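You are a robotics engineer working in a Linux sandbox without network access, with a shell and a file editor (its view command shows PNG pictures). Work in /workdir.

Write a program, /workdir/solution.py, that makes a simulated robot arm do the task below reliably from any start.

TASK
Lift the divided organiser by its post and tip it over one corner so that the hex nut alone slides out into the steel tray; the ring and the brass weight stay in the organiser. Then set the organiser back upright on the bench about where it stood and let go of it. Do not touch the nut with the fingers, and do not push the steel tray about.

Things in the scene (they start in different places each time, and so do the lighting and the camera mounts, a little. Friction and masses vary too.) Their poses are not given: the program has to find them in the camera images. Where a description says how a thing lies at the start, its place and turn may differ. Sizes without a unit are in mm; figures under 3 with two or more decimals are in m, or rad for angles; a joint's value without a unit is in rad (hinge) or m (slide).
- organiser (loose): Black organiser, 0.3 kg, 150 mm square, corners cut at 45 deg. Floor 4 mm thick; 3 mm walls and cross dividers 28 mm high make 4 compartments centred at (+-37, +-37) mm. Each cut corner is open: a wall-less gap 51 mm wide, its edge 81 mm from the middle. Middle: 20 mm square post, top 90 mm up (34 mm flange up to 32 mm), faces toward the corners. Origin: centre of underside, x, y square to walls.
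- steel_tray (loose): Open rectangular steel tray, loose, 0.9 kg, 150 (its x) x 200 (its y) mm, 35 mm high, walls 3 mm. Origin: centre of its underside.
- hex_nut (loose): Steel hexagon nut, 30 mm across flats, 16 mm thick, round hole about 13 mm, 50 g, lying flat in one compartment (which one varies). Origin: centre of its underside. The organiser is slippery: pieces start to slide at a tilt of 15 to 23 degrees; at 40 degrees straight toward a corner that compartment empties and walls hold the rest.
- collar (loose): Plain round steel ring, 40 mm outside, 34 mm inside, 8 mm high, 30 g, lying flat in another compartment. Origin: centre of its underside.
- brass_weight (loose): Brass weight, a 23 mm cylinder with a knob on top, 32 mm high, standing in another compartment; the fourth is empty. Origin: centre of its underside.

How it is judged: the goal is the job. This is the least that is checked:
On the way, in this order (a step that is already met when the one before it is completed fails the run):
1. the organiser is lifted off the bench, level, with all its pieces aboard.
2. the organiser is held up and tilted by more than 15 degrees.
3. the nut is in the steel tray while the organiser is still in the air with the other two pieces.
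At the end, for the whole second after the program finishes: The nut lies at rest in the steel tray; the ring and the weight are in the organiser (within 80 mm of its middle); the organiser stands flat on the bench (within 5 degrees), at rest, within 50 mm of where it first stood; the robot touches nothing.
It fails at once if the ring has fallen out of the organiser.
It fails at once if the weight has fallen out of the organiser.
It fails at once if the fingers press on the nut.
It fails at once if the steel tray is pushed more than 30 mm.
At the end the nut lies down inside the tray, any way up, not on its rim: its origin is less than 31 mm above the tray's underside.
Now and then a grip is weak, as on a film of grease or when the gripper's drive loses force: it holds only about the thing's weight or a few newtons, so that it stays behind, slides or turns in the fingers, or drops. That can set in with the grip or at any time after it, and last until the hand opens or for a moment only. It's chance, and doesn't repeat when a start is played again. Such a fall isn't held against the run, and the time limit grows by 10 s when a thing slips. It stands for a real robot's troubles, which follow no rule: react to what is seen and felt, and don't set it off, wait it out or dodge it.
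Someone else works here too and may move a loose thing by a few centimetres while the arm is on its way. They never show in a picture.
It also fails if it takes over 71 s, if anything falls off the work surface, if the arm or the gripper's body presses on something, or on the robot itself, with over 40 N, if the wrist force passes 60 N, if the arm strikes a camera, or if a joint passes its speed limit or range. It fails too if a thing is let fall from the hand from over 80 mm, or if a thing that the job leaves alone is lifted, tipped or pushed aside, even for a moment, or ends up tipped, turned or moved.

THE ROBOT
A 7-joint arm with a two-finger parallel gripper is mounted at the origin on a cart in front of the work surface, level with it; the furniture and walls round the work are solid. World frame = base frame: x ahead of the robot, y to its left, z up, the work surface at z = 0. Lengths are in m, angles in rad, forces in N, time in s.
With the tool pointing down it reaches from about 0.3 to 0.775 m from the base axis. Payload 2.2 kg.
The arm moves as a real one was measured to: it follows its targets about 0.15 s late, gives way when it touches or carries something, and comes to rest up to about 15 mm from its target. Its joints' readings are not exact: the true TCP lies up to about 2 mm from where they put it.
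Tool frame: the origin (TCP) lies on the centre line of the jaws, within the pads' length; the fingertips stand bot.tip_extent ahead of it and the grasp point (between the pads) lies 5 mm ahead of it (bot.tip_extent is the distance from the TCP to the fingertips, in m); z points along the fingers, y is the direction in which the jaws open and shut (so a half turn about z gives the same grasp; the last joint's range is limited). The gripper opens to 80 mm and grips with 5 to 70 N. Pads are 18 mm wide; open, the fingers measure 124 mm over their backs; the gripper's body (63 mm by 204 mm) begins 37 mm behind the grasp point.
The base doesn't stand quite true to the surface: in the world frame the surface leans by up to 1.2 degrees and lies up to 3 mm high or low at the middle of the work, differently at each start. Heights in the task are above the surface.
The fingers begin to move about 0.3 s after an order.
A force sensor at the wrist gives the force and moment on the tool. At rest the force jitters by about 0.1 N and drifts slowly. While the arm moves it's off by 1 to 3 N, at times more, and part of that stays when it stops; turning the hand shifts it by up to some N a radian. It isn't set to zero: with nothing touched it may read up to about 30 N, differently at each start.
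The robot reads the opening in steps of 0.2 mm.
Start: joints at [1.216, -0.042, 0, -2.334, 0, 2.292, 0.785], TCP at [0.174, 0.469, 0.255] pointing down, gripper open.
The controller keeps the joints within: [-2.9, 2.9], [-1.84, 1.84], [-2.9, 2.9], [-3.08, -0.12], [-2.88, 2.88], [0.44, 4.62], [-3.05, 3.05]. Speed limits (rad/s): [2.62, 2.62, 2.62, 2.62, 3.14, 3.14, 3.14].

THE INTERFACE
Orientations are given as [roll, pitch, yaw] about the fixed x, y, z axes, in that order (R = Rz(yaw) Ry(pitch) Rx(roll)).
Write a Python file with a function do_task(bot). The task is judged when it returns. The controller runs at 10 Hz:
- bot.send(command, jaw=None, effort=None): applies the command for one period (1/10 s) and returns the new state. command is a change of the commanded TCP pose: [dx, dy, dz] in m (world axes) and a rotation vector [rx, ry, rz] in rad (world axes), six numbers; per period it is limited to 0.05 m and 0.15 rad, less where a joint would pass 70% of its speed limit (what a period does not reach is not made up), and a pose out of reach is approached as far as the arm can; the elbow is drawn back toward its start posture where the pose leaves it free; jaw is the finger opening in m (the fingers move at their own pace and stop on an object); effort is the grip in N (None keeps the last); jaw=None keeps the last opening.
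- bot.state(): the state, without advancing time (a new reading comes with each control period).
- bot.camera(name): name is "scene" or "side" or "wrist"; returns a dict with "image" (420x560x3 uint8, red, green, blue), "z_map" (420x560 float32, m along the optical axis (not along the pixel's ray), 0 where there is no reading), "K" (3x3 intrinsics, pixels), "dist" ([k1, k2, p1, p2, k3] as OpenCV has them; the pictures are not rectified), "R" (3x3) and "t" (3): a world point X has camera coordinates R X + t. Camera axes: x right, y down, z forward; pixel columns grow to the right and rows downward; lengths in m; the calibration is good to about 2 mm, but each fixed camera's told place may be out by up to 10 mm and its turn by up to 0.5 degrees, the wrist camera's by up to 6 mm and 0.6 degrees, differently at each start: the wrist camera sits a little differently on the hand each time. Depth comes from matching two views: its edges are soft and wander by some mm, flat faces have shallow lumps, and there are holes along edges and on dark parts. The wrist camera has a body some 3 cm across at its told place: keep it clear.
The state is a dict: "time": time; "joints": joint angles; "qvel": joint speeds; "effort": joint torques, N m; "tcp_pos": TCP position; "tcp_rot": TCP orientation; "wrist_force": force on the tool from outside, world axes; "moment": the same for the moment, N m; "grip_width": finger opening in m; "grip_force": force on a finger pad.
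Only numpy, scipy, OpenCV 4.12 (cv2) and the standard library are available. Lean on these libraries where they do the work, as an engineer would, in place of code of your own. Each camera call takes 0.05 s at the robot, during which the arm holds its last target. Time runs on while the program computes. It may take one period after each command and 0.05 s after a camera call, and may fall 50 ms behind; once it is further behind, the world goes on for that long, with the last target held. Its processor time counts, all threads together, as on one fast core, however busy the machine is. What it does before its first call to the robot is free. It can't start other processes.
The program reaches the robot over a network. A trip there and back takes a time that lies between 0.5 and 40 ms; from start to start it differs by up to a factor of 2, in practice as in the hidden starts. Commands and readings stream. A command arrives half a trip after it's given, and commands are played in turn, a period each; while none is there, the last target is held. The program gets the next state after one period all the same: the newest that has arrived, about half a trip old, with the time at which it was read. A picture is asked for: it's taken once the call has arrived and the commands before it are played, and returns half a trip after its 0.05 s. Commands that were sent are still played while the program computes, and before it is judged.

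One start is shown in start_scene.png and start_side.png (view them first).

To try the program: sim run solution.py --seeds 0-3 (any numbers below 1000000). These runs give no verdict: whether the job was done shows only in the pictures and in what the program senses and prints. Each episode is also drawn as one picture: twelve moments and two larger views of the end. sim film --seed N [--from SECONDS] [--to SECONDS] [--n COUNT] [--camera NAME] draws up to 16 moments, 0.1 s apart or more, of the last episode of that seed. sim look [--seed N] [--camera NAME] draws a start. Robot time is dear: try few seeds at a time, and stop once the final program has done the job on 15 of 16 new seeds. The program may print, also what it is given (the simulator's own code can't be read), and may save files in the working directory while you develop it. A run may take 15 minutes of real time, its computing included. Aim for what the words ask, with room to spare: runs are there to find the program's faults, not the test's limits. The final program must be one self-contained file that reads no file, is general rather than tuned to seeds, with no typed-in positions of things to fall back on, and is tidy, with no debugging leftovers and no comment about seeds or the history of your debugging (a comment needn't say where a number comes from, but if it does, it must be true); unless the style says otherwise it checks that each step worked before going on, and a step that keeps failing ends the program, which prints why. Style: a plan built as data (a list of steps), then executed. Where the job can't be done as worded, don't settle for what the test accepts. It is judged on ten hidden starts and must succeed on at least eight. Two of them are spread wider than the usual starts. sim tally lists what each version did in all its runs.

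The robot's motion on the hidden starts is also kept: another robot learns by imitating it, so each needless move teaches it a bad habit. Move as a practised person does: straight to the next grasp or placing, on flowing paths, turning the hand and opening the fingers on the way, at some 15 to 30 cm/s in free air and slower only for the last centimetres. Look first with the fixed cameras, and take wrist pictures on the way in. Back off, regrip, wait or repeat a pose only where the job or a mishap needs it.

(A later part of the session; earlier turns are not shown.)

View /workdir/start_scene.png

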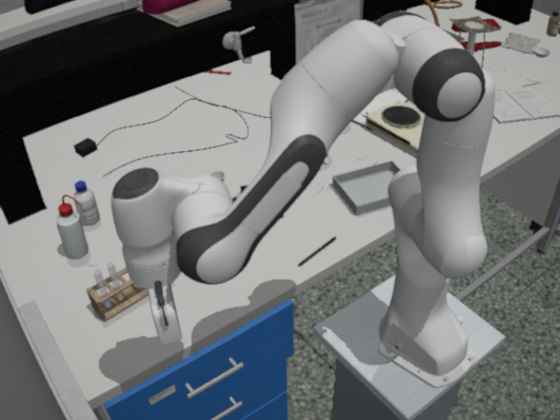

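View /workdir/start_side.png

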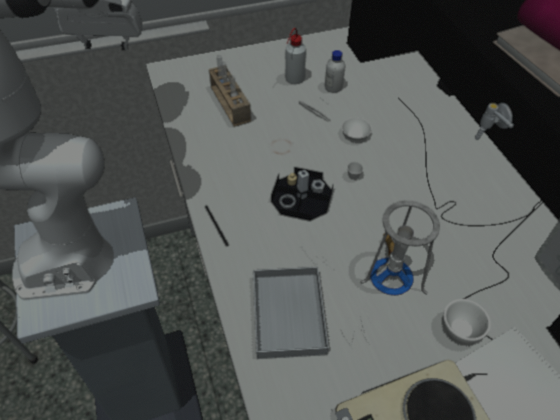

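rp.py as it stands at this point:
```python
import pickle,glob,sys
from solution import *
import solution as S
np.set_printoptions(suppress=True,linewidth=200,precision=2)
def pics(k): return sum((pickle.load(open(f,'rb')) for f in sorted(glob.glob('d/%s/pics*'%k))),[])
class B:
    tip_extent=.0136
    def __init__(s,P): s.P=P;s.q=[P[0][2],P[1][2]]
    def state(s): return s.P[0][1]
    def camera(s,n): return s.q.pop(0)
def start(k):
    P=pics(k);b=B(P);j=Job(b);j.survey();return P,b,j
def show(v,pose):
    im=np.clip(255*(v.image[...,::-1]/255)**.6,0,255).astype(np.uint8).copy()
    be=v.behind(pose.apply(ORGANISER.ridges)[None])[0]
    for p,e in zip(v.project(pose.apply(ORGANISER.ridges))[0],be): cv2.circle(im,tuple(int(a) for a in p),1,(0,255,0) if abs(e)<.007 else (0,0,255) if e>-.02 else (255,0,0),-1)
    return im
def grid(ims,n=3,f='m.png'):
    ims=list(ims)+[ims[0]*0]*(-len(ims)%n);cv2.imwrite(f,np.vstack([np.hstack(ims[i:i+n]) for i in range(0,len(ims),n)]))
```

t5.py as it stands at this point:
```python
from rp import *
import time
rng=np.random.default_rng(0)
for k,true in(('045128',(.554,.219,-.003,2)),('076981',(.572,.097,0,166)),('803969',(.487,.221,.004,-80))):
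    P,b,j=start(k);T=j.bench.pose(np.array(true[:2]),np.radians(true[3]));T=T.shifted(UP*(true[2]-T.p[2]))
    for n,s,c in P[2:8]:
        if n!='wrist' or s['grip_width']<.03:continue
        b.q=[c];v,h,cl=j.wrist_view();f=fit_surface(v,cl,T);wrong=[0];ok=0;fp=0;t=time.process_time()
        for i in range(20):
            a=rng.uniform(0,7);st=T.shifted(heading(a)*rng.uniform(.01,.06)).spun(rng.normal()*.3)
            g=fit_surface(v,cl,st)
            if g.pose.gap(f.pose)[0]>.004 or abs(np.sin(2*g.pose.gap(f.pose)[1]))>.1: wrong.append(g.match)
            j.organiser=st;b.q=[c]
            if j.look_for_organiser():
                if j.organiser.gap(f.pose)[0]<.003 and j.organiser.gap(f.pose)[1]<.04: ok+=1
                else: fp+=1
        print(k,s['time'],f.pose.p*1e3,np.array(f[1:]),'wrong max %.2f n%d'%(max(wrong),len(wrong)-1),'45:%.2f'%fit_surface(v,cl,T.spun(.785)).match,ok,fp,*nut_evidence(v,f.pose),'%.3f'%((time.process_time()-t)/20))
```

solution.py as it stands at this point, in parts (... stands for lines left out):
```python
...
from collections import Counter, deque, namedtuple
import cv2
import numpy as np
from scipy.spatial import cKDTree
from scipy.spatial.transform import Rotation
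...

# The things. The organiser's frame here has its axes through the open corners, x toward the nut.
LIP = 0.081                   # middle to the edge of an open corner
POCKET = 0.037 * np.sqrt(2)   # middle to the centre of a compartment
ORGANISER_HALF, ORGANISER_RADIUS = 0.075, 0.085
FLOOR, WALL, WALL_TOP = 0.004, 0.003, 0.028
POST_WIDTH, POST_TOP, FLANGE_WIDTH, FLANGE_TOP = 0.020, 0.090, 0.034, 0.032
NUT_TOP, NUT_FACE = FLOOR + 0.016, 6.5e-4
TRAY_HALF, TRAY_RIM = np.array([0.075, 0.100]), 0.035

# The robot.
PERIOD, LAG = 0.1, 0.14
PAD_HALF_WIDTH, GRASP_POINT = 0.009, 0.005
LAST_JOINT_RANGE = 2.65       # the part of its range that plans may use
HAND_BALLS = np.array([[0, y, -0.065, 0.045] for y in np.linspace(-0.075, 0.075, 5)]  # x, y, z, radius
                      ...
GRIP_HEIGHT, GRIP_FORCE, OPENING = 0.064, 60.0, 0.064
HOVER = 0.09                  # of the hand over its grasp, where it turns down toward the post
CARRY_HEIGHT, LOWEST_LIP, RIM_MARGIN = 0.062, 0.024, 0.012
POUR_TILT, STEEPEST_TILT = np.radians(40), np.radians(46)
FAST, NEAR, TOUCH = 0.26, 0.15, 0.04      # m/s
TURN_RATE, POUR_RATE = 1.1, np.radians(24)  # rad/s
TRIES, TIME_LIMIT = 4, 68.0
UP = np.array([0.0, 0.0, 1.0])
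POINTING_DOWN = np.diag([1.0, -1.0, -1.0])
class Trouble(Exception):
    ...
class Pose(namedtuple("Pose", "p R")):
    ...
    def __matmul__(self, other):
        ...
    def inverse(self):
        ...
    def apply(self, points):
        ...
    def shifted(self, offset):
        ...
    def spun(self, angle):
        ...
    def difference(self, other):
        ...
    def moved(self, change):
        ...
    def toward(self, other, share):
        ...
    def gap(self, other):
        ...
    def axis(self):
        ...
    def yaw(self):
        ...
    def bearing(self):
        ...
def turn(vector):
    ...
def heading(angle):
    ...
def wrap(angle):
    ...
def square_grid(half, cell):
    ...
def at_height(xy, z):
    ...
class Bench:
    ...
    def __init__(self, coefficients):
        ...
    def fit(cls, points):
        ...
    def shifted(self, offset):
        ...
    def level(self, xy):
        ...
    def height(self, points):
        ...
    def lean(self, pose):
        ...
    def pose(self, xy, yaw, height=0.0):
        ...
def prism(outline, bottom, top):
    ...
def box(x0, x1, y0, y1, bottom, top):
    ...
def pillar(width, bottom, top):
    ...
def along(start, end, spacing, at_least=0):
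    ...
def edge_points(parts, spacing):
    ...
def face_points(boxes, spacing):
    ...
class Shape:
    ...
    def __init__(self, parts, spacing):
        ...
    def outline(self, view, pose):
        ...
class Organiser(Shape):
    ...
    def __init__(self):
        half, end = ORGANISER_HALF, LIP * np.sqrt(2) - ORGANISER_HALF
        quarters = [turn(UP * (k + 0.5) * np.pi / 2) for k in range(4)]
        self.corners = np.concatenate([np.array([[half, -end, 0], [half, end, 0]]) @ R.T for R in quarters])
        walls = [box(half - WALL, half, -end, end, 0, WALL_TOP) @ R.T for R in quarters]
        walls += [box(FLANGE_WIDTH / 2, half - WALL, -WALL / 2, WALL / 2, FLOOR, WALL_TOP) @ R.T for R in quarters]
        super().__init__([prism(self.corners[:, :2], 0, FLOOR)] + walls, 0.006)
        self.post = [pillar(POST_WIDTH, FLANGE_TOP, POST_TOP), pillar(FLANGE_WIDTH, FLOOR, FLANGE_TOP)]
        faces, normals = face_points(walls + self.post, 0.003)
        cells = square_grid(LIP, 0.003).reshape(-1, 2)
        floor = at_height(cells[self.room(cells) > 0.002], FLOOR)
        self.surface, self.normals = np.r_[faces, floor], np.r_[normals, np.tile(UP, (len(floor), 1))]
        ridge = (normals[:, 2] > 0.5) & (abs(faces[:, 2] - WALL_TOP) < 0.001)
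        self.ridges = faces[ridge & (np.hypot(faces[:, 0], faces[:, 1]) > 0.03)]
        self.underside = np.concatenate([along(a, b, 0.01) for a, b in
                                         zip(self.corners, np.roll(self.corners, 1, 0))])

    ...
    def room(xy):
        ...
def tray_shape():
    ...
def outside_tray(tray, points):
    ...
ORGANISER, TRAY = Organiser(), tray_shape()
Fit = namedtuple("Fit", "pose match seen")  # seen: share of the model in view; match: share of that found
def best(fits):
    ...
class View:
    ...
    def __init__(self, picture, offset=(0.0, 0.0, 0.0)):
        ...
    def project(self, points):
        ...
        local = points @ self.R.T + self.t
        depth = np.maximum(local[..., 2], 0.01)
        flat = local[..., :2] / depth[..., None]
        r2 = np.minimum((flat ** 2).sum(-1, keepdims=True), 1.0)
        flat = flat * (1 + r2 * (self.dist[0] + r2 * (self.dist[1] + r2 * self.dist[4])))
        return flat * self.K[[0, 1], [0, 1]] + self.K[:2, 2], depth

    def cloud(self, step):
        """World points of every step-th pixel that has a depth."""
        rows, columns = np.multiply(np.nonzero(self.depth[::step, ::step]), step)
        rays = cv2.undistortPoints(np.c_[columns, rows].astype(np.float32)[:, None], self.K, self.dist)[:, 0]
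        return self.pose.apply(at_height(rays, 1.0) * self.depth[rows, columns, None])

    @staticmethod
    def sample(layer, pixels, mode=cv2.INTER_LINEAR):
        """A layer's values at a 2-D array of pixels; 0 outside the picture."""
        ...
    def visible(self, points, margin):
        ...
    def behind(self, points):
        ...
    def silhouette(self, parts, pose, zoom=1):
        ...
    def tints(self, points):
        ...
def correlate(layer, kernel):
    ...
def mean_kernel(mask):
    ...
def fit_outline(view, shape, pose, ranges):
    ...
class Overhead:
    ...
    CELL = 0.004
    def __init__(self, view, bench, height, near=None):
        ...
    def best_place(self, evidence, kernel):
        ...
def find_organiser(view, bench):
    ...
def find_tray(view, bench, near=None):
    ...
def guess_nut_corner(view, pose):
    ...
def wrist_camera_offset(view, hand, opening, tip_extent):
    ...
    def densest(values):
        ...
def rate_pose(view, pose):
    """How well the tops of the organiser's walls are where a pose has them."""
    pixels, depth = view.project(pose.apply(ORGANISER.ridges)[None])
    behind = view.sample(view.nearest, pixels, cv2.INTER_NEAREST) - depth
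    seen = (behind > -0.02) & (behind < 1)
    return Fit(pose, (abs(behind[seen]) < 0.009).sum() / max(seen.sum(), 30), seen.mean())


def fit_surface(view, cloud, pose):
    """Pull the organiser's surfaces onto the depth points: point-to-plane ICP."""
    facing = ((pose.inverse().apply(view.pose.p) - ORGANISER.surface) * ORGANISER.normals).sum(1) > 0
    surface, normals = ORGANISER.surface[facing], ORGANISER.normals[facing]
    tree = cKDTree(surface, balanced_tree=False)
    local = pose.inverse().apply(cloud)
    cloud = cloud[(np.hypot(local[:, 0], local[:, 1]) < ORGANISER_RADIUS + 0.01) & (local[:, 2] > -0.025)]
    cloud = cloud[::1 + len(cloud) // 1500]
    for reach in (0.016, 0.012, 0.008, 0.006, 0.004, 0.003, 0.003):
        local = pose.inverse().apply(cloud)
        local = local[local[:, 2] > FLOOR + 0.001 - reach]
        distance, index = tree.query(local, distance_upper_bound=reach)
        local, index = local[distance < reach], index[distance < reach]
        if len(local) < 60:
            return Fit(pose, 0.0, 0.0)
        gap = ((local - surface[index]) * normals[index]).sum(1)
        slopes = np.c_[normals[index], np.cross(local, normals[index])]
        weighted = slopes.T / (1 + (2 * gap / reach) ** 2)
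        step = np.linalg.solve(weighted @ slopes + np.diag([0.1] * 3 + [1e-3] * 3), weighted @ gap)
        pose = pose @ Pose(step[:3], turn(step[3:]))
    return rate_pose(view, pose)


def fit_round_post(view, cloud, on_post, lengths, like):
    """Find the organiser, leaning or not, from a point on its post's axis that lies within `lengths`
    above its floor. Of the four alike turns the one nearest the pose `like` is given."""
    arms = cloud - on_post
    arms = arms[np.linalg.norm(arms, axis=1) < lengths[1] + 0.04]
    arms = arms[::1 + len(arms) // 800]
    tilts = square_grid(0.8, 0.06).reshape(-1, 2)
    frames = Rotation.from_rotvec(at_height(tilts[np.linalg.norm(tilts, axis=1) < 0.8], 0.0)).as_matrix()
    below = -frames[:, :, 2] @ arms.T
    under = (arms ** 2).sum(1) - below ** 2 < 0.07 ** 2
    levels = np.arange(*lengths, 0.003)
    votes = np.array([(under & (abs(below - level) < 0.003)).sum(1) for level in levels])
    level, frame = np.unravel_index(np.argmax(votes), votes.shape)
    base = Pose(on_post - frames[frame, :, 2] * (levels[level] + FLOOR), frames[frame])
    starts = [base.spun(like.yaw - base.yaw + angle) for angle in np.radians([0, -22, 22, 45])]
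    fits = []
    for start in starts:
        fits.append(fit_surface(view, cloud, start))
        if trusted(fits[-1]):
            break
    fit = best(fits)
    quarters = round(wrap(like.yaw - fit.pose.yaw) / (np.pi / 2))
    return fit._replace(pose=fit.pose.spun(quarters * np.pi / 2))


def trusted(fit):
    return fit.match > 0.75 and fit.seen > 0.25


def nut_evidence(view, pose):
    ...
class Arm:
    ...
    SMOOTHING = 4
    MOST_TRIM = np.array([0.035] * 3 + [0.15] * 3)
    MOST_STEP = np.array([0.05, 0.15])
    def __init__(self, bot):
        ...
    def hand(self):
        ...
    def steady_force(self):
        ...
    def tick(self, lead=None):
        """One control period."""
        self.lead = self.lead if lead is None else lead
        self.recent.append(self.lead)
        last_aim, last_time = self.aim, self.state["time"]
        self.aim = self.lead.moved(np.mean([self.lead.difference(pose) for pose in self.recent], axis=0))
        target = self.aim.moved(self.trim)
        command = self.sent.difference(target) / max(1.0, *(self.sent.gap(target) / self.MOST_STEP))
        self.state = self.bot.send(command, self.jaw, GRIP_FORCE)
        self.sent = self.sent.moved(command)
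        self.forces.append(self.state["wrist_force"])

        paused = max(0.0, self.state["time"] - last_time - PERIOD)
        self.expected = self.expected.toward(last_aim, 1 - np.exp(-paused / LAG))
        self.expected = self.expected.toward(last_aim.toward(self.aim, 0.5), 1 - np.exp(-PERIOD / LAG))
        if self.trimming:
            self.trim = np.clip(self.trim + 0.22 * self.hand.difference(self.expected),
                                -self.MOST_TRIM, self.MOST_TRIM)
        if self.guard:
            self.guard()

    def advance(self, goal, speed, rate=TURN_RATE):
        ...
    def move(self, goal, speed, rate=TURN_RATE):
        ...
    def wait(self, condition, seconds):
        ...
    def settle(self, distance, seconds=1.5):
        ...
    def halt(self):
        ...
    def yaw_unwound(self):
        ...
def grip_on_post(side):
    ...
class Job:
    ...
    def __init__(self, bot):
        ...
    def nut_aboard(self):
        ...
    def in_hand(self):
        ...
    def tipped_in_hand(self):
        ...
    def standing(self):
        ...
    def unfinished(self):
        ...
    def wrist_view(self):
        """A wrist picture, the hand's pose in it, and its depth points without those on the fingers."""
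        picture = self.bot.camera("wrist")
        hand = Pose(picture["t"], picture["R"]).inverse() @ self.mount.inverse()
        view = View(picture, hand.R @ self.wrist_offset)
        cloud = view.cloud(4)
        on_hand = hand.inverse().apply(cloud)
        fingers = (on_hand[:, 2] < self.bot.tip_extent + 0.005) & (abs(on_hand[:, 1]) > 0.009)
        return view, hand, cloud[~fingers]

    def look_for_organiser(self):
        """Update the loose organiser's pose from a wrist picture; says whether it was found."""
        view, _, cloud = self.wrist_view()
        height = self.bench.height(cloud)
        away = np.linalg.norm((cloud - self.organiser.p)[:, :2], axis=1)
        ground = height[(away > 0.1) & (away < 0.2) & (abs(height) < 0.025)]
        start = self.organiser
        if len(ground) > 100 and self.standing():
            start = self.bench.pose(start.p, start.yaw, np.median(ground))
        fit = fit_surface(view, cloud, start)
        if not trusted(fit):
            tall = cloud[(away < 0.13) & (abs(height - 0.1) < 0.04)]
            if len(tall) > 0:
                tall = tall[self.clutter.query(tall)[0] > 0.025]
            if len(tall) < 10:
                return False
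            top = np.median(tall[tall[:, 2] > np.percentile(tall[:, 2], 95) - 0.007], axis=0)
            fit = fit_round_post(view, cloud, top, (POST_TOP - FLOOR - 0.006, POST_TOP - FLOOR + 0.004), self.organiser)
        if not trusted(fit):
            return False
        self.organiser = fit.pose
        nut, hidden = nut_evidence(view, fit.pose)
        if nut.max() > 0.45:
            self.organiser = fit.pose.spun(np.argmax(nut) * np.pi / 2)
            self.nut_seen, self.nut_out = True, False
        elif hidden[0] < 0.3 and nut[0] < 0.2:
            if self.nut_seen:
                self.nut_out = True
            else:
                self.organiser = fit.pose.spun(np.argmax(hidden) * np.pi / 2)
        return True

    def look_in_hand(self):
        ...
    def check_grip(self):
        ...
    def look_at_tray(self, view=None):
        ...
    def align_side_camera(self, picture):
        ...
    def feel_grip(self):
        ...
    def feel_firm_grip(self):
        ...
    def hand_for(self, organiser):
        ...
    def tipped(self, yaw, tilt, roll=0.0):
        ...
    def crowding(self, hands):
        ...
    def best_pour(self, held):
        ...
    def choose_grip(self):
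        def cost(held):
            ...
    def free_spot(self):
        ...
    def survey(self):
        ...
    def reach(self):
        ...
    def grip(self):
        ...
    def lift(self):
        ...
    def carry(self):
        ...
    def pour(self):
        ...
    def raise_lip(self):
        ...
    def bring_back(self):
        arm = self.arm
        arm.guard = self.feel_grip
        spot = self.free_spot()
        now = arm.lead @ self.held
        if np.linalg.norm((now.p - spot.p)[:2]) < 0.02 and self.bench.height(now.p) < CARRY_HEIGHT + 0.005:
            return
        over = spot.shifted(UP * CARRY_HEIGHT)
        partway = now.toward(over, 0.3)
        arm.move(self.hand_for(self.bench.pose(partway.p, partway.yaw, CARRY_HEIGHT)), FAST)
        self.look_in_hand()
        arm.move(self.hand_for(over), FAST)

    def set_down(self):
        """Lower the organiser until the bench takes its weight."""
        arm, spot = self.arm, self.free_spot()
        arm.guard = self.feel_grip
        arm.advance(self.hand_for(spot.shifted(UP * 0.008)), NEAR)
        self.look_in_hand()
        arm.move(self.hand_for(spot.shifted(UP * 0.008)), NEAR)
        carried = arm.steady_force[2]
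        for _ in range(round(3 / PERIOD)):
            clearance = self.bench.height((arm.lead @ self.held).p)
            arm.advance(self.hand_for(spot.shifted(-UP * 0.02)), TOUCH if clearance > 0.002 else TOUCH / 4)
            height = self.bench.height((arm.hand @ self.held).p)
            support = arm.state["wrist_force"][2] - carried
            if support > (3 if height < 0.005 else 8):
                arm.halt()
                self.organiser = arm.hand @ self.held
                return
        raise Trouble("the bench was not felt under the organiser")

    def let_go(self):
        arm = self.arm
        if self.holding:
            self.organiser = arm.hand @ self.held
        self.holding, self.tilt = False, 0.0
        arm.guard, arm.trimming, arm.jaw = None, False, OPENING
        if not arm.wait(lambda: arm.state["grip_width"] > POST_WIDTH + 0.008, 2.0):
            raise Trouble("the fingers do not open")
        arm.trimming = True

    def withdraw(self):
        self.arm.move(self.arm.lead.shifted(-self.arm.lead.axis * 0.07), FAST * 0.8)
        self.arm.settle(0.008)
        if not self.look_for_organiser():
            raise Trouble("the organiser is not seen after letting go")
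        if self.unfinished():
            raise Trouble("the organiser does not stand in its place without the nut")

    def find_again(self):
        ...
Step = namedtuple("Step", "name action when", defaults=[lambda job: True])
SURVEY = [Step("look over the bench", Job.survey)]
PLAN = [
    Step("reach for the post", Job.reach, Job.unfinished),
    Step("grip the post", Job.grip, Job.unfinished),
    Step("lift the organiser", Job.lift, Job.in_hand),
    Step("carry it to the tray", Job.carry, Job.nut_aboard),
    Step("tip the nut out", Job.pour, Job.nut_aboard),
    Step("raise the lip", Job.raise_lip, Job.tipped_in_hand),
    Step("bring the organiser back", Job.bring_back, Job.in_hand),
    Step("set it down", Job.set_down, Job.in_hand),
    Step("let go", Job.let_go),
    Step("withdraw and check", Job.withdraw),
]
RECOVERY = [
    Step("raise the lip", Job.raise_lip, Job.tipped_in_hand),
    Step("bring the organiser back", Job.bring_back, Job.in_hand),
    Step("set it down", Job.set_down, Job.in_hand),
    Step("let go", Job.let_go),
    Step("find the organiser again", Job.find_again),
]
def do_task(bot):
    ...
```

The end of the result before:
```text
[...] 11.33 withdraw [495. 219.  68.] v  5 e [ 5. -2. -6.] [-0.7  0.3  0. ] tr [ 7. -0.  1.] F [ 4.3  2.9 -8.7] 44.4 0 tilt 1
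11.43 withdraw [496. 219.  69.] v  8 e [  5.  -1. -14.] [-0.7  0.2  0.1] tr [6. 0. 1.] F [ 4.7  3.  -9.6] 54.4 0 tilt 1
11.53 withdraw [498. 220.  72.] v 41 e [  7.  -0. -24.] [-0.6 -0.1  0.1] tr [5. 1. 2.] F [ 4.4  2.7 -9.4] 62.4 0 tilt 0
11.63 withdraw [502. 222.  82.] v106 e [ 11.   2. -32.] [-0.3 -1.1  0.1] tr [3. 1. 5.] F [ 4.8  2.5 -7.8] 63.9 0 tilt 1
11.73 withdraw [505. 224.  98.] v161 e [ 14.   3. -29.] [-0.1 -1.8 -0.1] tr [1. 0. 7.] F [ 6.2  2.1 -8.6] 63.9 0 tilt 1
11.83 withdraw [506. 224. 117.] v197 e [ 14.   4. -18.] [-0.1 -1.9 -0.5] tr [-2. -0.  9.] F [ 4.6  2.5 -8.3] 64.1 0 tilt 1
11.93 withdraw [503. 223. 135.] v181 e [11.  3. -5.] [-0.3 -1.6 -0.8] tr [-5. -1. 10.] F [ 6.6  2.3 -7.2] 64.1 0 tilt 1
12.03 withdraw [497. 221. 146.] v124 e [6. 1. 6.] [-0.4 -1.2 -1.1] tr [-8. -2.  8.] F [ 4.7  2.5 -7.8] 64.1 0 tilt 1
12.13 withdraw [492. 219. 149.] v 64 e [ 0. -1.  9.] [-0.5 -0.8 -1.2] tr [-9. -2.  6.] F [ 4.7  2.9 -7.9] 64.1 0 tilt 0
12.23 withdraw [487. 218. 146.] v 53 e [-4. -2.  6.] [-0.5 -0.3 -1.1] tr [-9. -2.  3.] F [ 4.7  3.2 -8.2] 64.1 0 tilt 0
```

```bash
cd /workdir; python3 - <<'E'
s=open('solution.py').read()
def rep(a,b):
    global s
    assert s.count(a)==1,(s.count(a),a)
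    s=s.replace(a,b)
def between(a,b,new):
    global s
    i=s.index(a);j=s.index(b,i);s=s[:i]+new+s[j:]
between('        faces, normals = face_points(walls','        self.underside','''        faces, normals = face_points(walls + self.post, 0.003)
        self.surface, self.normals = faces[faces[:, 2] > RAISED], normals[faces[:, 2] > RAISED]
        ridge = (normals[:, 2] > 0.5) & (abs(faces[:, 2] - WALL_TOP) < 0.001)
        self.ridges = faces[ridge & (np.hypot(faces[:, 0], faces[:, 1]) > 0.03)]
''')
rep('NUT_TOP, NUT_FACE =','RAISED = 0.014                # depth points above this are not taken for the floor\nNUT_TOP, NUT_FACE =')
between('def fit_surface','def fit_round_post','''def fit_surface(view, cloud, pose):
    """Pull the organiser's floor, walls and post onto the depth points: point-to-plane ICP."""
    facing = ((pose.inverse().apply(view.pose.p) - ORGANISER.surface) * ORGANISER.normals).sum(1) > 0
    surface, normals = ORGANISER.surface[facing], ORGANISER.normals[facing]
    tree = cKDTree(surface, balanced_tree=False)
    local = pose.inverse().apply(cloud)
    cloud = cloud[(np.hypot(local[:, 0], local[:, 1]) < ORGANISER_RADIUS + 0.02) & (local[:, 2] > -0.025)]
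    cloud = cloud[::1 + len(cloud) // 1800]
    for reach in (0.025, 0.02, 0.016, 0.012, 0.008, 0.006, 0.004, 0.003, 0.003):
        local = pose.inverse().apply(cloud)
        raised = local[local[:, 2] > RAISED]
        floor = local[(local[:, 2] <= RAISED) & (local[:, 2] > FLOOR - reach) & (ORGANISER.room(local) > 0.004)]
        distance, index = tree.query(raised, distance_upper_bound=reach)
        raised, index = raised[distance < reach], index[distance < reach]
        if min(len(raised), len(floor)) < 30:
            return Fit(pose, 0.0, 0.0)
        gap = np.r_[((raised - surface[index]) * normals[index]).sum(1), floor[:, 2] - FLOOR]
        outward = np.r_[normals[index], np.tile(UP, (len(floor), 1))]
        slopes = np.c_[outward, np.cross(np.r_[raised, floor], outward)]
        weighted = slopes.T / (1 + (2 * gap / reach) ** 2)
        step = np.linalg.solve(weighted @ slopes + np.diag([0.1] * 3 + [1e-3] * 3), weighted @ gap)
        pose = pose @ Pose(step[:3], turn(step[3:]))
    return rate_pose(view, pose)


''')
rep('fit.match > 0.75 and fit.seen > 0.25','fit.match > 0.88 and fit.seen > 0.25')
rep('''    def cloud(self, step):
        """World points of every step-th pixel that has a depth."""
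        rows, columns = np.multiply(np.nonzero(self.depth[::step, ::step]), step)
''','''    def cloud(self, step, keep=True):
        """World points of every step-th pixel that has a depth and lies in the mask `keep`."""
        rows, columns = np.multiply(np.nonzero((self.depth * keep)[::step, ::step]), step)
''')
between('        cloud = view.cloud(4)','    def look_for_organiser','''        inner, tip = self.arm.state["grip_width"] / 2, self.bot.tip_extent
        fingers = [box(-0.012, 0.012, side * inner, side * (inner + 0.022), -0.04, tip + 0.002) for side in (1, -1)]
        return view, hand, view.cloud(4, cv2.dilate(view.silhouette(fingers, hand), np.ones((21, 21), np.uint8)) == 0)

''')
# servo
rep('''            self.trim = np.clip(self.trim + 0.22 * self.hand.difference(self.expected),
''','''            gain = np.interp(last_aim.gap(self.aim)[0] / PERIOD, [0.02, 0.1], [0.33, 0.14])
            self.trim = np.clip(self.trim + gain * self.hand.difference(self.expected),
''')
rep('''        arm.move(self.hand_for(self.bench.pose(partway.p, partway.yaw, CARRY_HEIGHT)), FAST)
        self.look_in_hand()
''','''        arm.move(self.hand_for(self.bench.pose(partway.p, partway.yaw, CARRY_HEIGHT)), FAST)
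''')
between('        arm.advance(self.hand_for(spot.shifted(UP * 0.008)), NEAR)','    def let_go','''        for period in range(round(5 / PERIOD)):
            if period == 2:
                self.look_in_hand()
            clearance = self.bench.height((arm.lead @ self.held).p)
            speed = np.interp(clearance, [0.0, 0.01, 0.04], [TOUCH / 2.5, TOUCH, NEAR])
            arm.advance(self.hand_for(spot.shifted(UP * max(-0.02, clearance - speed * PERIOD))), FAST)
            height = self.bench.height((arm.hand @ self.held).p)
            if period <= 3 and height > 0.015 or period == 0:
                carried = arm.steady_force[2]
            support = min(force[2] for force in list(arm.forces)[-2:]) - carried
            if support > (2.5 if height < 0.005 else 8):
                return
        raise Trouble("the bench was not felt under the organiser")

''')
rep('self.arm.settle(0.008)','self.arm.settle(0.015)')
open('solution.py','w').write(s)
E
OMP_NUM_THREADS=1 python3 t5.py; OMP_NUM_THREADS=1 python3 t4.py | sed -n 5,24p
```

```text
045128 2.0167 [554.62 217.69  -1.82] [0.98 0.8 ] wrong max 0.61 n17 45:0.30 19 1 [0.92 0.19 0.   0.07] [0.   0.06 0.   0.6 ] 0.028
045128 2.4417 [553.87 217.62  -2.25] [1.   0.95] wrong max 0.46 n17 45:0.33 20 0 [0.9  0.18 0.   0.01] [0.   0.06 0.   0.52] 0.029
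045128 2.5083 [553.47 217.92  -2.47] [1.   0.96] wrong max 0.76 n18 45:0.32 19 1 [0.9  0.14 0.   0.02] [0.   0.06 0.   0.44] 0.029
045128 2.675 [553.77 218.75  -2.49] [1.   0.98] wrong max 0.40 n16 45:0.33 4 0 [0.9  0.17 0.   0.01] [0.   0.05 0.   0.36] 0.039
045128 3.2417 [553.65 218.6   -2.73] [0.99 0.93] wrong max 0.46 n18 45:0.30 2 0 [0.93 0.16 0.   0.03] [0.   0.06 0.   0.45] 0.038
045128 3.7083 [553.7  220.01  -2.66] [1.   0.64] wrong max 0.51 n18 45:0.28 20 0 [0.97 0.12 0.02 0.03] [0.08 0.06 0.03 0.75] 0.034
076981 2.2167 [572.62  96.56   1.92] [0.96 0.73] wrong max 0.42 n17 45:0.31 17 0 [0.94 0.07 0.06 0.22] [0.01 0.62 0.03 0.07] 0.027
076981 2.5833 [571.58  97.14   0.78] [1.   0.93] wrong max 0.58 n18 45:0.31 20 0 [0.88 0.01 0.01 0.17] [0.   0.52 0.   0.07] 0.028
076981 2.6417 [571.54  97.17   0.64] [0.99 0.94] wrong max 0.49 n16 45:0.28 4 0 [0.92 0.04 0.01 0.2 ] [0.   0.44 0.   0.06] 0.033
076981 3.4083 [571.34  96.18   0.14] [0.99 1.  ] wrong max 0.38 n17 45:0.31 20 0 [0.9  0.02 0.   0.18] [0.   0.26 0.   0.06] 0.028
076981 3.575 [571.77  95.37   0.07] [1.   0.99] wrong max 0.64 n16 45:0.35 20 0 [0.89 0.02 0.   0.17] [0.   0.23 0.   0.06] 0.027
076981 3.8417 [571.81  95.27   0.2 ] [1.   0.99] wrong max 0.38 n19 45:0.34 20 0 [0.91 0.01 0.   0.18] [0.   0.25 0.   0.05] 0.028
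803969 1.7167 [486.56 220.56   4.89] [1.   0.72] wrong max 0.54 n18 45:0.29 20 0 [0.5  0.01 0.21 0.  ] [0.31 0.25 0.06 0.  ] 0.025
803969 2.0833 [486.39 220.81   4.63] [0.97 0.96] wrong max 0.60 n14 45:0.27 20 0 [0.84 0.   0.17 0.01] [0.05 0.   0.05 0.11] 0.024
803969 2.55 [486.95 221.43   4.41] [0.99 0.99] wrong max 0.51 n17 45:0.33 3 0 [0.95 0.   0.2  0.04] [0.   0.   0.07 0.51] 0.035
803969 3.0167 [487.   222.21   4.34] [0.99 0.66] wrong max 0.61 n16 45:0.26 19 0 [0.97 0.   0.27 0.04] [0.09 0.   0.14 0.71] 0.030
1.4 False [479.81  96.6  -15.88] 58.1 m0.00 s0.00 lean 0.0 [0. 0. 0. 0.] [1. 1. 1. 1.] [ -9.37 337.95 240.62] [-2.33 -0.75] False 0.004
1.8 False [479.81  96.6  -15.88] 58.1 m0.87 s0.28 lean 0.0 [0.19 1.95 0.   0.  ] [0.93 0.61 1.   1.  ] [ 62.88 258.86 226.42] [-2.11 -0.33] False 0.008
2.2 True [471.23  87.43  -2.32] 58.8 m1.00 s0.47 lean 0.2 [0.46 0.27 0.02 0.  ] [0.58 0.06 0.64 0.96] [ 85.39 177.37 202.75] [-1.7  -0.52] False 0.011
2.5 True [469.23  88.56  -3.29] 59.5 m1.00 s0.69 lean 0.2 [0.78 0.2  0.02 0.  ] [0.32 0.06 0.16 0.74] [ 78.84  93.73 190.66] [-0.77 -0.13] False 0.026
2.9 True [469.36  89.36  -3.77] 59.3 m1.00 s0.94 lean 0.5 [0.89 0.17 0.   0.  ] [0.   0.15 0.02 0.06] [ 38.2   30.15 179.52] [0.25 0.33] False 0.010
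3.3 True [469.1   90.2   -3.78] 58.9 m1.00 s1.00 lean 0.7 [0.94 0.05 0.   0.  ] [0.   0.36 0.   0.  ] [ -1.39   4.51 167.58] [0.44 0.63] False 0.011
3.6 True [469.3   90.28  -3.93] 58.9 m1.00 s1.00 lean 0.7 [0.91 0.04 0.   0.  ] [0.   0.37 0.   0.  ] [ -4.19   4.73 166.13] [0.44 0.75] False 0.010
4.0 True [469.16  90.25  -3.74] 58.9 m1.00 s1.00 lean 0.7 [0.91 0.04 0.   0.  ] [0.   0.36 0.   0.  ] [ -4.14   5.1  165.73] [0.36 0.56] False 0.011
4.1 True [469.37  90.52  -3.78] 58.6 m1.00 s1.00 lean 0.7 [0.92 0.04 0.   0.  ] [0.   0.38 0.   0.  ] [ -3.93   4.96 165.73] [0.36 0.64] False 0.011
4.6 True [469.23  90.26  -3.85] 58.8 m1.00 s1.00 lean 0.6 [0.92 0.06 0.   0.  ] [0.   0.38 0.   0.  ] [ -3.54   5.04 163.4 ] [0.12 0.57] False 0.010
5.0 True [469.28  90.61  -3.85] 59.1 m1.00 s0.99 lean 0.6 [0.95 0.07 0.   0.  ] [0.   0.46 0.   0.  ] [ -3.52   2.37 136.23] [0.21 1.24] False 0.010
5.3 True [469.4   91.35  -3.78] 58.9 m0.99 s0.93 lean 0.8 [1.03 0.07 0.   0.  ] [0.  0.6 0.  0. ] [ -2.31   0.18 102.97] [0.46 1.41] False 0.011
5.5 True [469.33  91.79  -3.67] 58.8 m0.98 s0.82 lean 0.8 [1.   0.07 0.01 0.  ] [0.   0.6  0.02 0.  ] [-1.42 -1.67 86.22] [0.49 1.52] False 0.011
6.0 True [469.53  91.94  -3.74] 59.1 m0.98 s0.66 lean 0.7 [1.06 0.12 0.01 0.  ] [0.06 0.66 0.11 0.  ] [-0.28 -2.94 68.64] [0.48 1.31] False 0.011
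7.5 False [469.35  91.78  -3.73] 59.1 m1.00 s0.68 lean 0.7 [1.06 0.03 0.   0.  ] [0.11 0.96 0.   0.  ] [ 0.29 -0.87 67.91] [0.13 0.74] False 0.010
8.8 False [473.6   91.2   52.78] 60.4 m1.00 s0.68 lean 1.1 [1.08 0.02 0.   0.  ] [0.1  0.95 0.   0.  ] [ 0.36 -0.9  67.92] [0.15 0.73] False 0.012
9.1 False [472.93  91.07  52.67] 60.5 m1.00 s0.66 lean 1.0 [1.05 0.02 0.   0.  ] [0.11 0.95 0.   0.  ] [ 0.17 -0.7  67.77] [0.33 0.64] False 0.013
9.5 False [473.67  75.95  51.28] 50.6 m1.00 s0.68 lean 0.8 [1.08 0.03 0.   0.  ] [0.1  0.96 0.   0.  ] [ 0.38 -0.87 67.9 ] [0.16 0.67] False 0.013
10.0 False [473.77  41.28  50.61] 28.5 m1.00 s0.68 lean 0.4 [1.08 0.02 0.   0.  ] [0.1  0.95 0.   0.  ] [ 0.31 -0.81 67.84] [0.26 0.66] False 0.013
10.5 False [472.74   7.16  50.76] 5.8 m1.00 s0.68 lean 0.8 [1.05 0.   0.   0.  ] [0.11 0.95 0.   0.  ] [ 0.3  -0.65 67.82] [0.25 0.69] False 0.012
```

```bash
cd /workdir; cat > t6.py <<'E'
from rp import *
for k,true,tt in(('045128',(.554,.219,-.003,2),(2.675,3.2417,2.5083)),('803969',(.487,.221,.004,-80),(2.55,))):
    P,b,j=start(k);T=j.bench.pose(np.array(true[:2]),np.radians(true[3]));T=T.shifted(UP*(true[2]-T.p[2]))
    for n,s,c in P[2:8]:
        if n!='wrist' or s['time'] not in tt:continue
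        b.q=[c];v,h,cl=j.wrist_view();f=fit_surface(v,cl,T)
        height=j.bench.height(cl);tall=cl[(np.linalg.norm((cl-T.p)[:,:2],axis=1)<.13)&(abs(height-.1)<.04)]
        top=np.median(tall[tall[:, 2] > np.percentile(tall[:, 2], 95) - 0.007], axis=0)
        print(len(tall),f.pose.inverse().apply(top)*1e3,np.percentile(f.pose.inverse().apply(tall)[:,2],[50,80,95,100])*1e3)
        o=S.fit_surface
        def spy(v,c,p): r=o(v,c,p);print('  ',(f.pose.inverse()@p).p*1e3,(f.pose.inverse()@p).axis,'->',r.match);return r
        S.fit_surface=spy;fit_round_post(v,cl,top,(.08,.09),T.spun(.1));S.fit_surface=o
E
python3 t6.py
```

```text
219 [-0.04  3.19 90.28] [ 85.22  90.48  91.83 132.2 ]
   [1.72 5.04 0.32] [-0.02 -0.02  1.  ] -> 1.0
258 [-33.42   1.41 133.45] [ 88.96  91.12 132.86 135.72]
   [-28.08 -39.88  50.28] [-0.06  0.44  0.89] -> 0.08
   [-28.08 -39.88  50.28] [-0.06  0.44  0.89] -> 0.1349206349206349
   [-28.08 -39.88  50.28] [-0.06  0.44  0.89] -> 0.11023622047244094
   [-28.08 -39.88  50.28] [-0.06  0.44  0.89] -> 0.11538461538461539
411 [ 28.87   3.28 130.83] [ 89.41 118.6  130.98 132.4 ]
   [-26.92  -8.77  57.41] [0.6  0.13 0.79] -> 0.05434782608695652
   [-26.92  -8.77  57.41] [0.6  0.13 0.79] -> 0.1320754716981132
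   [-26.92  -8.77  57.41] [0.6  0.13 0.79] -> 0.20909090909090908
   [-26.92  -8.77  57.41] [0.6  0.13 0.79] -> 0.1559633027522936
419 [ 31.76   2.31 125.05] [ 89.53 106.46 125.36 127.99]
   [-8.28 20.7  43.15] [ 0.43 -0.2   0.88] -> 0.14285714285714285
   [-8.28 20.7  43.15] [ 0.43 -0.2   0.88] -> 0.0
   [-8.28 20.7  43.15] [ 0.43 -0.2   0.88] -> 0.1
   [-8.28 20.7  43.15] [ 0.43 -0.2   0.88] -> 0.05555555555555555
```

```bash
cd /workdir; sed -i 's/side \* inner, side \* (inner + 0.022), -0.04, tip + 0.002) for side in (1, -1)\]/side * (inner - 0.002), side * (inner + 0.03), -0.04, tip + 0.002)\n                   for side in (1, -1)]/' solution.py
sed -i 's/b.q=\[c\];v,h,cl=j.wrist_view();f=fit_surface(v,cl,T);wrong/j.arm.state=s;b.q=[c];v,h,cl=j.wrist_view();f=fit_surface(v,cl,T);wrong/' t5.py; OMP_NUM_THREADS=1 python3 t5.py | cut -c1-100
cat > sheet.py <<'E'
import sys,glob,cv2,numpy as np,os
ims=[]
for s in sys.argv[1:]:
    f=max(glob.glob('pics/film_*_%s.png'%s),key=os.path.getmtime);im=cv2.imread(f)[675:]
    im=np.clip(255*(im/255)**.75,0,255).astype(np.uint8);im=np.hstack([cv2.resize(im[:,:600],(400,300)),cv2.resize(im[120:420,730:1080],(350,300))])
    cv2.putText(im,s,(5,40),0,1,(0,0,255),2);ims.append(im)
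ims+=[ims[0]*0]*(len(ims)%2);cv2.imwrite('m.png',np.vstack([np.hstack(ims[i:i+2]) for i in range(0,len(ims),2)]))
E
cat solution.py tail.py > dev.py; sim run dev.py --seeds 4-11 | grep -v drawn; python3 sheet.py 4 5 6 7 8 9 10 11
```

View /workdir/m.png

```text
045128 2.0167 [554.63 217.76  -1.84] [0.97 0.8 ] wrong max 0.74 n17 45:0.31 10 2 [0.94 0.18 0.   0.0
045128 2.4417 [553.88 217.67  -2.26] [1.   0.95] wrong max 0.44 n17 45:0.32 20 0 [0.9  0.17 0.   0.0
045128 2.5083 [553.61 217.94  -2.49] [1.   0.96] wrong max 0.63 n18 45:0.33 19 1 [0.92 0.14 0.   0.0
045128 2.675 [553.73 218.78  -2.48] [1.   0.98] wrong max 0.38 n16 45:0.32 20 0 [0.92 0.17 0.   0.02
045128 3.2417 [553.72 218.6   -2.72] [0.99 0.93] wrong max 0.47 n18 45:0.30 20 0 [0.93 0.16 0.   0.0
045128 3.7083 [553.77 220.06  -2.66] [0.99 0.64] wrong max 0.49 n18 45:0.26 20 0 [0.98 0.13 0.02 0.0
076981 2.2167 [572.51  96.49   2.  ] [0.97 0.73] wrong max 0.42 n17 45:0.30 20 0 [0.94 0.07 0.07 0.2
076981 2.5833 [571.77  97.25   0.82] [1.   0.93] wrong max 0.37 n18 45:0.30 20 0 [0.86 0.02 0.   0.1
076981 2.6417 [571.53  97.1    0.67] [0.98 0.94] wrong max 0.47 n16 45:0.28 20 0 [0.91 0.04 0.   0.1
076981 3.4083 [571.34  96.18   0.14] [0.99 1.  ] wrong max 0.39 n17 45:0.31 20 0 [0.9  0.02 0.   0.1
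076981 3.575 [571.77  95.37   0.07] [1.   0.99] wrong max 0.64 n16 45:0.35 20 0 [0.89 0.02 0.   0.17
076981 3.8417 [571.81  95.27   0.2 ] [1.   0.99] wrong max 0.38 n19 45:0.34 20 0 [0.91 0.01 0.   0.1
803969 1.7167 [486.56 220.56   4.89] [1.   0.72] wrong max 0.54 n18 45:0.29 20 0 [0.5  0.01 0.21 0. 
803969 2.0833 [486.39 220.81   4.63] [0.97 0.96] wrong max 0.60 n14 45:0.27 20 0 [0.84 0.   0.17 0.0
803969 2.55 [486.9  221.45   4.42] [0.99 0.99] wrong max 0.51 n17 45:0.32 20 0 [0.94 0.   0.2  0.05]
803969 3.0167 [486.93 222.16   4.38] [1.   0.65] wrong max 0.61 n16 45:0.25 19 0 [0.97 0.   0.24 0.0
seed 4: ran (15.1 s, 0.13 s of it while the program computed)
  peaks (forces smoothed over 0.04 s; joint_speed as a share of its limit): {'wrist_N': 7.53, 'joint_speed': 0.41}
  printed:
    Done: the nut is out and the organiser is back.
    survey@0.0 O(547 143 -3 y175) T(474 -302 -2 y5) reach@0.3 w(552 138 -0 y174) w(550 138 -1 y175) w(549 139 -1 y174) w(550 141 -0 y174) grip@3.4 t O(550 141 -0 y174) first(549 140 -0 y175) off[ 2. -3.  3.] pour57 lift@4.3 h carry@4.9 h t pour@7.1 h h tilt32 raise_lip@8.3 bring_back@8.7 set_down@10.8 h let_go@12.2 withdraw@12.7 w(554 137 -1 y174) O(554 137 -1 y174)
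    id 663089 maxq7 1.15
seed 5: ran (17.86 s, 0.17 s of it while the program computed)
  peaks (forces smoothed over 0.04 s; joint_speed as a share of its limit): {'wrist_N': 13.86, 'joint_speed': 0.46}
  printed:
    4.4 s, lift the organiser: the organiser slipped in the fingers
    Done: the nut is out and the organiser is back.
    survey@0.0 O(413 194 9 y100) T(408 -232 0 y101) reach@0.3 w(416 186 3 y98) w(416 187 2 y98) w(416 189 1 y99) w(415 190 1 y99) grip@3.0 t O(415 190 1 y99) first(415 191 1 y100) off[ 2. -4. -8.] pour60 lift@3.9 SLIP[-6.  0. 63.] bring_back@4.5 set_down@4.5 h let_go@5.6 find_again@6.1 w(419 191 1 y98) reach@6.2 w(419 191 1 y98) w(419 191 1 y98) grip@6.5 t O(419 191 1 y98) first(415 191 1 y100) off[ 2. -4. -8.] pour60 lift@7.4 h carry@8.0 h t pour@10.1 h h tilt32 raise_lip@11.3 bring_back@11.7 set_down@13.7 h let_go@15.1 withdraw@15.6 w(418 190 1 y98) O(418 190 1 y98)
    id 812217 maxq7 1.35
seed 6: ran (12.62 s, 0.14 s of it while the program computed)
  peaks (forces smoothed over 0.04 s; joint_speed as a share of its limit): {'wrist_N': 9.6, 'joint_speed': 0.62}
  printed:
    Done: the nut is out and the organiser is back.
    survey@0.0 O(521 25 13 y-115) T(426 -193 13 y139) reach@0.3 w(512 18 1 y-114) w(512 19 1 y-115) w(512 20 1 y-115) w(513 21 1 y-114) grip@3.8 t O(513 21 1 y-114) first(512 21 1 y-115) off[ -9.  -4. -12.] pour-115 lift@4.7 h carry@5.3 h t pour@6.0 h h tilt32 raise_lip@7.2 bring_back@7.6 set_down@8.3 h let_go@9.8 withdraw@10.3 w(514 19 1 y-115) O(514 19 1 y-115)
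    id 042255 maxq7 1.24
seed 7: ran (15.11 s, 0.14 s of it while the program computed)
  peaks (forces smoothed over 0.04 s; joint_speed as a share of its limit): {'wrist_N': 13.67, 'joint_speed': 0.41}
  printed:
    Done: the nut is out and the organiser is back.
    survey@0.0 O(512 200 8 y82) T(428 -275 0 y47) reach@0.3 w(517 192 4 y81) w(516 193 4 y81) w(516 194 4 y81) w(517 195 4 y81) grip@3.2 t O(517 195 4 y81) first(517 195 4 y82) off[ 4. -5. -4.] pour57 lift@4.1 h carry@4.7 h t pour@7.0 h h tilt32 raise_lip@8.2 bring_back@8.6 set_down@10.8 h let_go@12.3 withdraw@12.8 w(519 194 4 y81) O(519 194 4 y81)
    id 823741 maxq7 1.35
seed 8: ran (18.2 s, 0.14 s of it while the program computed)
  peaks (forces smoothed over 0.04 s; joint_speed as a share of its limit): {'wrist_N': 18.26, 'joint_speed': 0.43}
  printed:
    4.3 s, lift the organiser: the organiser slipped in the fingers
    Done: the nut is out and the organiser is back.
    survey@0.0 O(404 182 -5 y122) T(423 -299 -2 y116) reach@0.3 w(403 187 -1 y122) w(402 189 -2 y122) w(402 191 -2 y122) w(401 192 -2 y122) grip@2.9 t O(401 192 -2 y122) first(401 192 -2 y122) off[-3.  9.  3.] pour55 lift@3.8 SLIP[-7. -0. 63.] bring_back@4.4 set_down@4.4 h let_go@5.5 find_again@6.0 w(405 193 -2 y122) reach@6.1 w(405 193 -2 y122) w(405 193 -2 y122) grip@6.4 t O(405 193 -2 y122) first(401 192 -2 y122) off[-3.  9.  3.] pour55 lift@7.3 h carry@7.9 h t pour@10.2 h h tilt32 raise_lip@11.4 bring_back@11.8 set_down@13.9 h let_go@15.4 withdraw@15.9 w(405 191 -2 y122) O(405 191 -2 y122)
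    id 562607 maxq7 1.30
seed 9: ran (15.77 s, 0.13 s of it while the program computed)
  peaks (forces smoothed over 0.04 s; joint_speed as a share of its limit): {'wrist_N': 12.37, 'joint_speed': 0.46}
  printed:
    Done: the nut is out and the organiser is back.
    survey@0.0 O(561 112 -8 y174) T(418 -322 -5 y28) reach@0.3 w(571 100 -3 y173) w(569 98 -4 y173) w(568 99 -4 y173) w(568 100 -4 y173) grip@3.6 t O(568 100 -4 y173) first(567 98 -4 y174) off[  7. -14.   4.] pour52 lift@4.5 h carry@5.1 h t pour@7.3 h h h tilt37 raise_lip@8.8 bring_back@9.3 set_down@11.4 h let_go@12.9 withdraw@13.4 w(573 98 -4 y173) O(573 98 -4 y173)
    id 101013 maxq7 1.29
seed 10: ran (21.43 s, 0.17 s of it while the program computed)
  peaks (forces smoothed over 0.04 s; joint_speed as a share of its limit): {'wrist_N': 1.94, 'joint_speed': 0.57}
  printed:
    4.9 s, reach for the post: the wrist camera does not show the organiser
    8.8 s, find the organiser again: the organiser can't be found
    12.5 s, find the organiser again: the organiser can't be found
    16.2 s, find the organiser again: the organiser can't be found
    19.9 s, find the organiser again: the organiser can't be found
    Stopped: could not find the organiser again: the organiser can't be found
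    survey@0.0 O(614 -593 -3 y-16) T(474 -187 4 y54) reach@0.2 w- w- let_go@5.0 find_again@5.0 w- w- w- let_go@8.9 find_again@8.9 w- w- w- let_go@12.6 find_again@12.6 w- w- w- let_go@16.2 find_again@16.2 w- w- w-
    id 792304 maxq7 1.35
seed 11: ran (13.93 s, 0.18 s of it while the program computed)
  peaks (forces smoothed over 0.04 s; joint_speed as a share of its limit): {'wrist_N': 16.85, 'joint_speed': 0.42}
  printed:
    Done: the nut is out and the organiser is back.
    survey@0.0 O(478 78 5 y15) T(457 -304 7 y124) reach@0.2 w(478 72 -2 y15) w(477 73 -4 y15) w(476 75 -5 y15) w(476 76 -5 y15) grip@3.4 t O(476 76 -5 y15) first(476 76 -5 y15) off[ -2.  -2. -10.] pour-19 lift@4.3 h carry@4.8 h t pour@6.5 h h tilt32 raise_lip@7.8 bring_back@8.2 set_down@9.7 h let_go@11.1 withdraw@11.6 w(481 75 -5 y15) O(481 75 -5 y15)
    id 114759 maxq7 1.19
8 run
```

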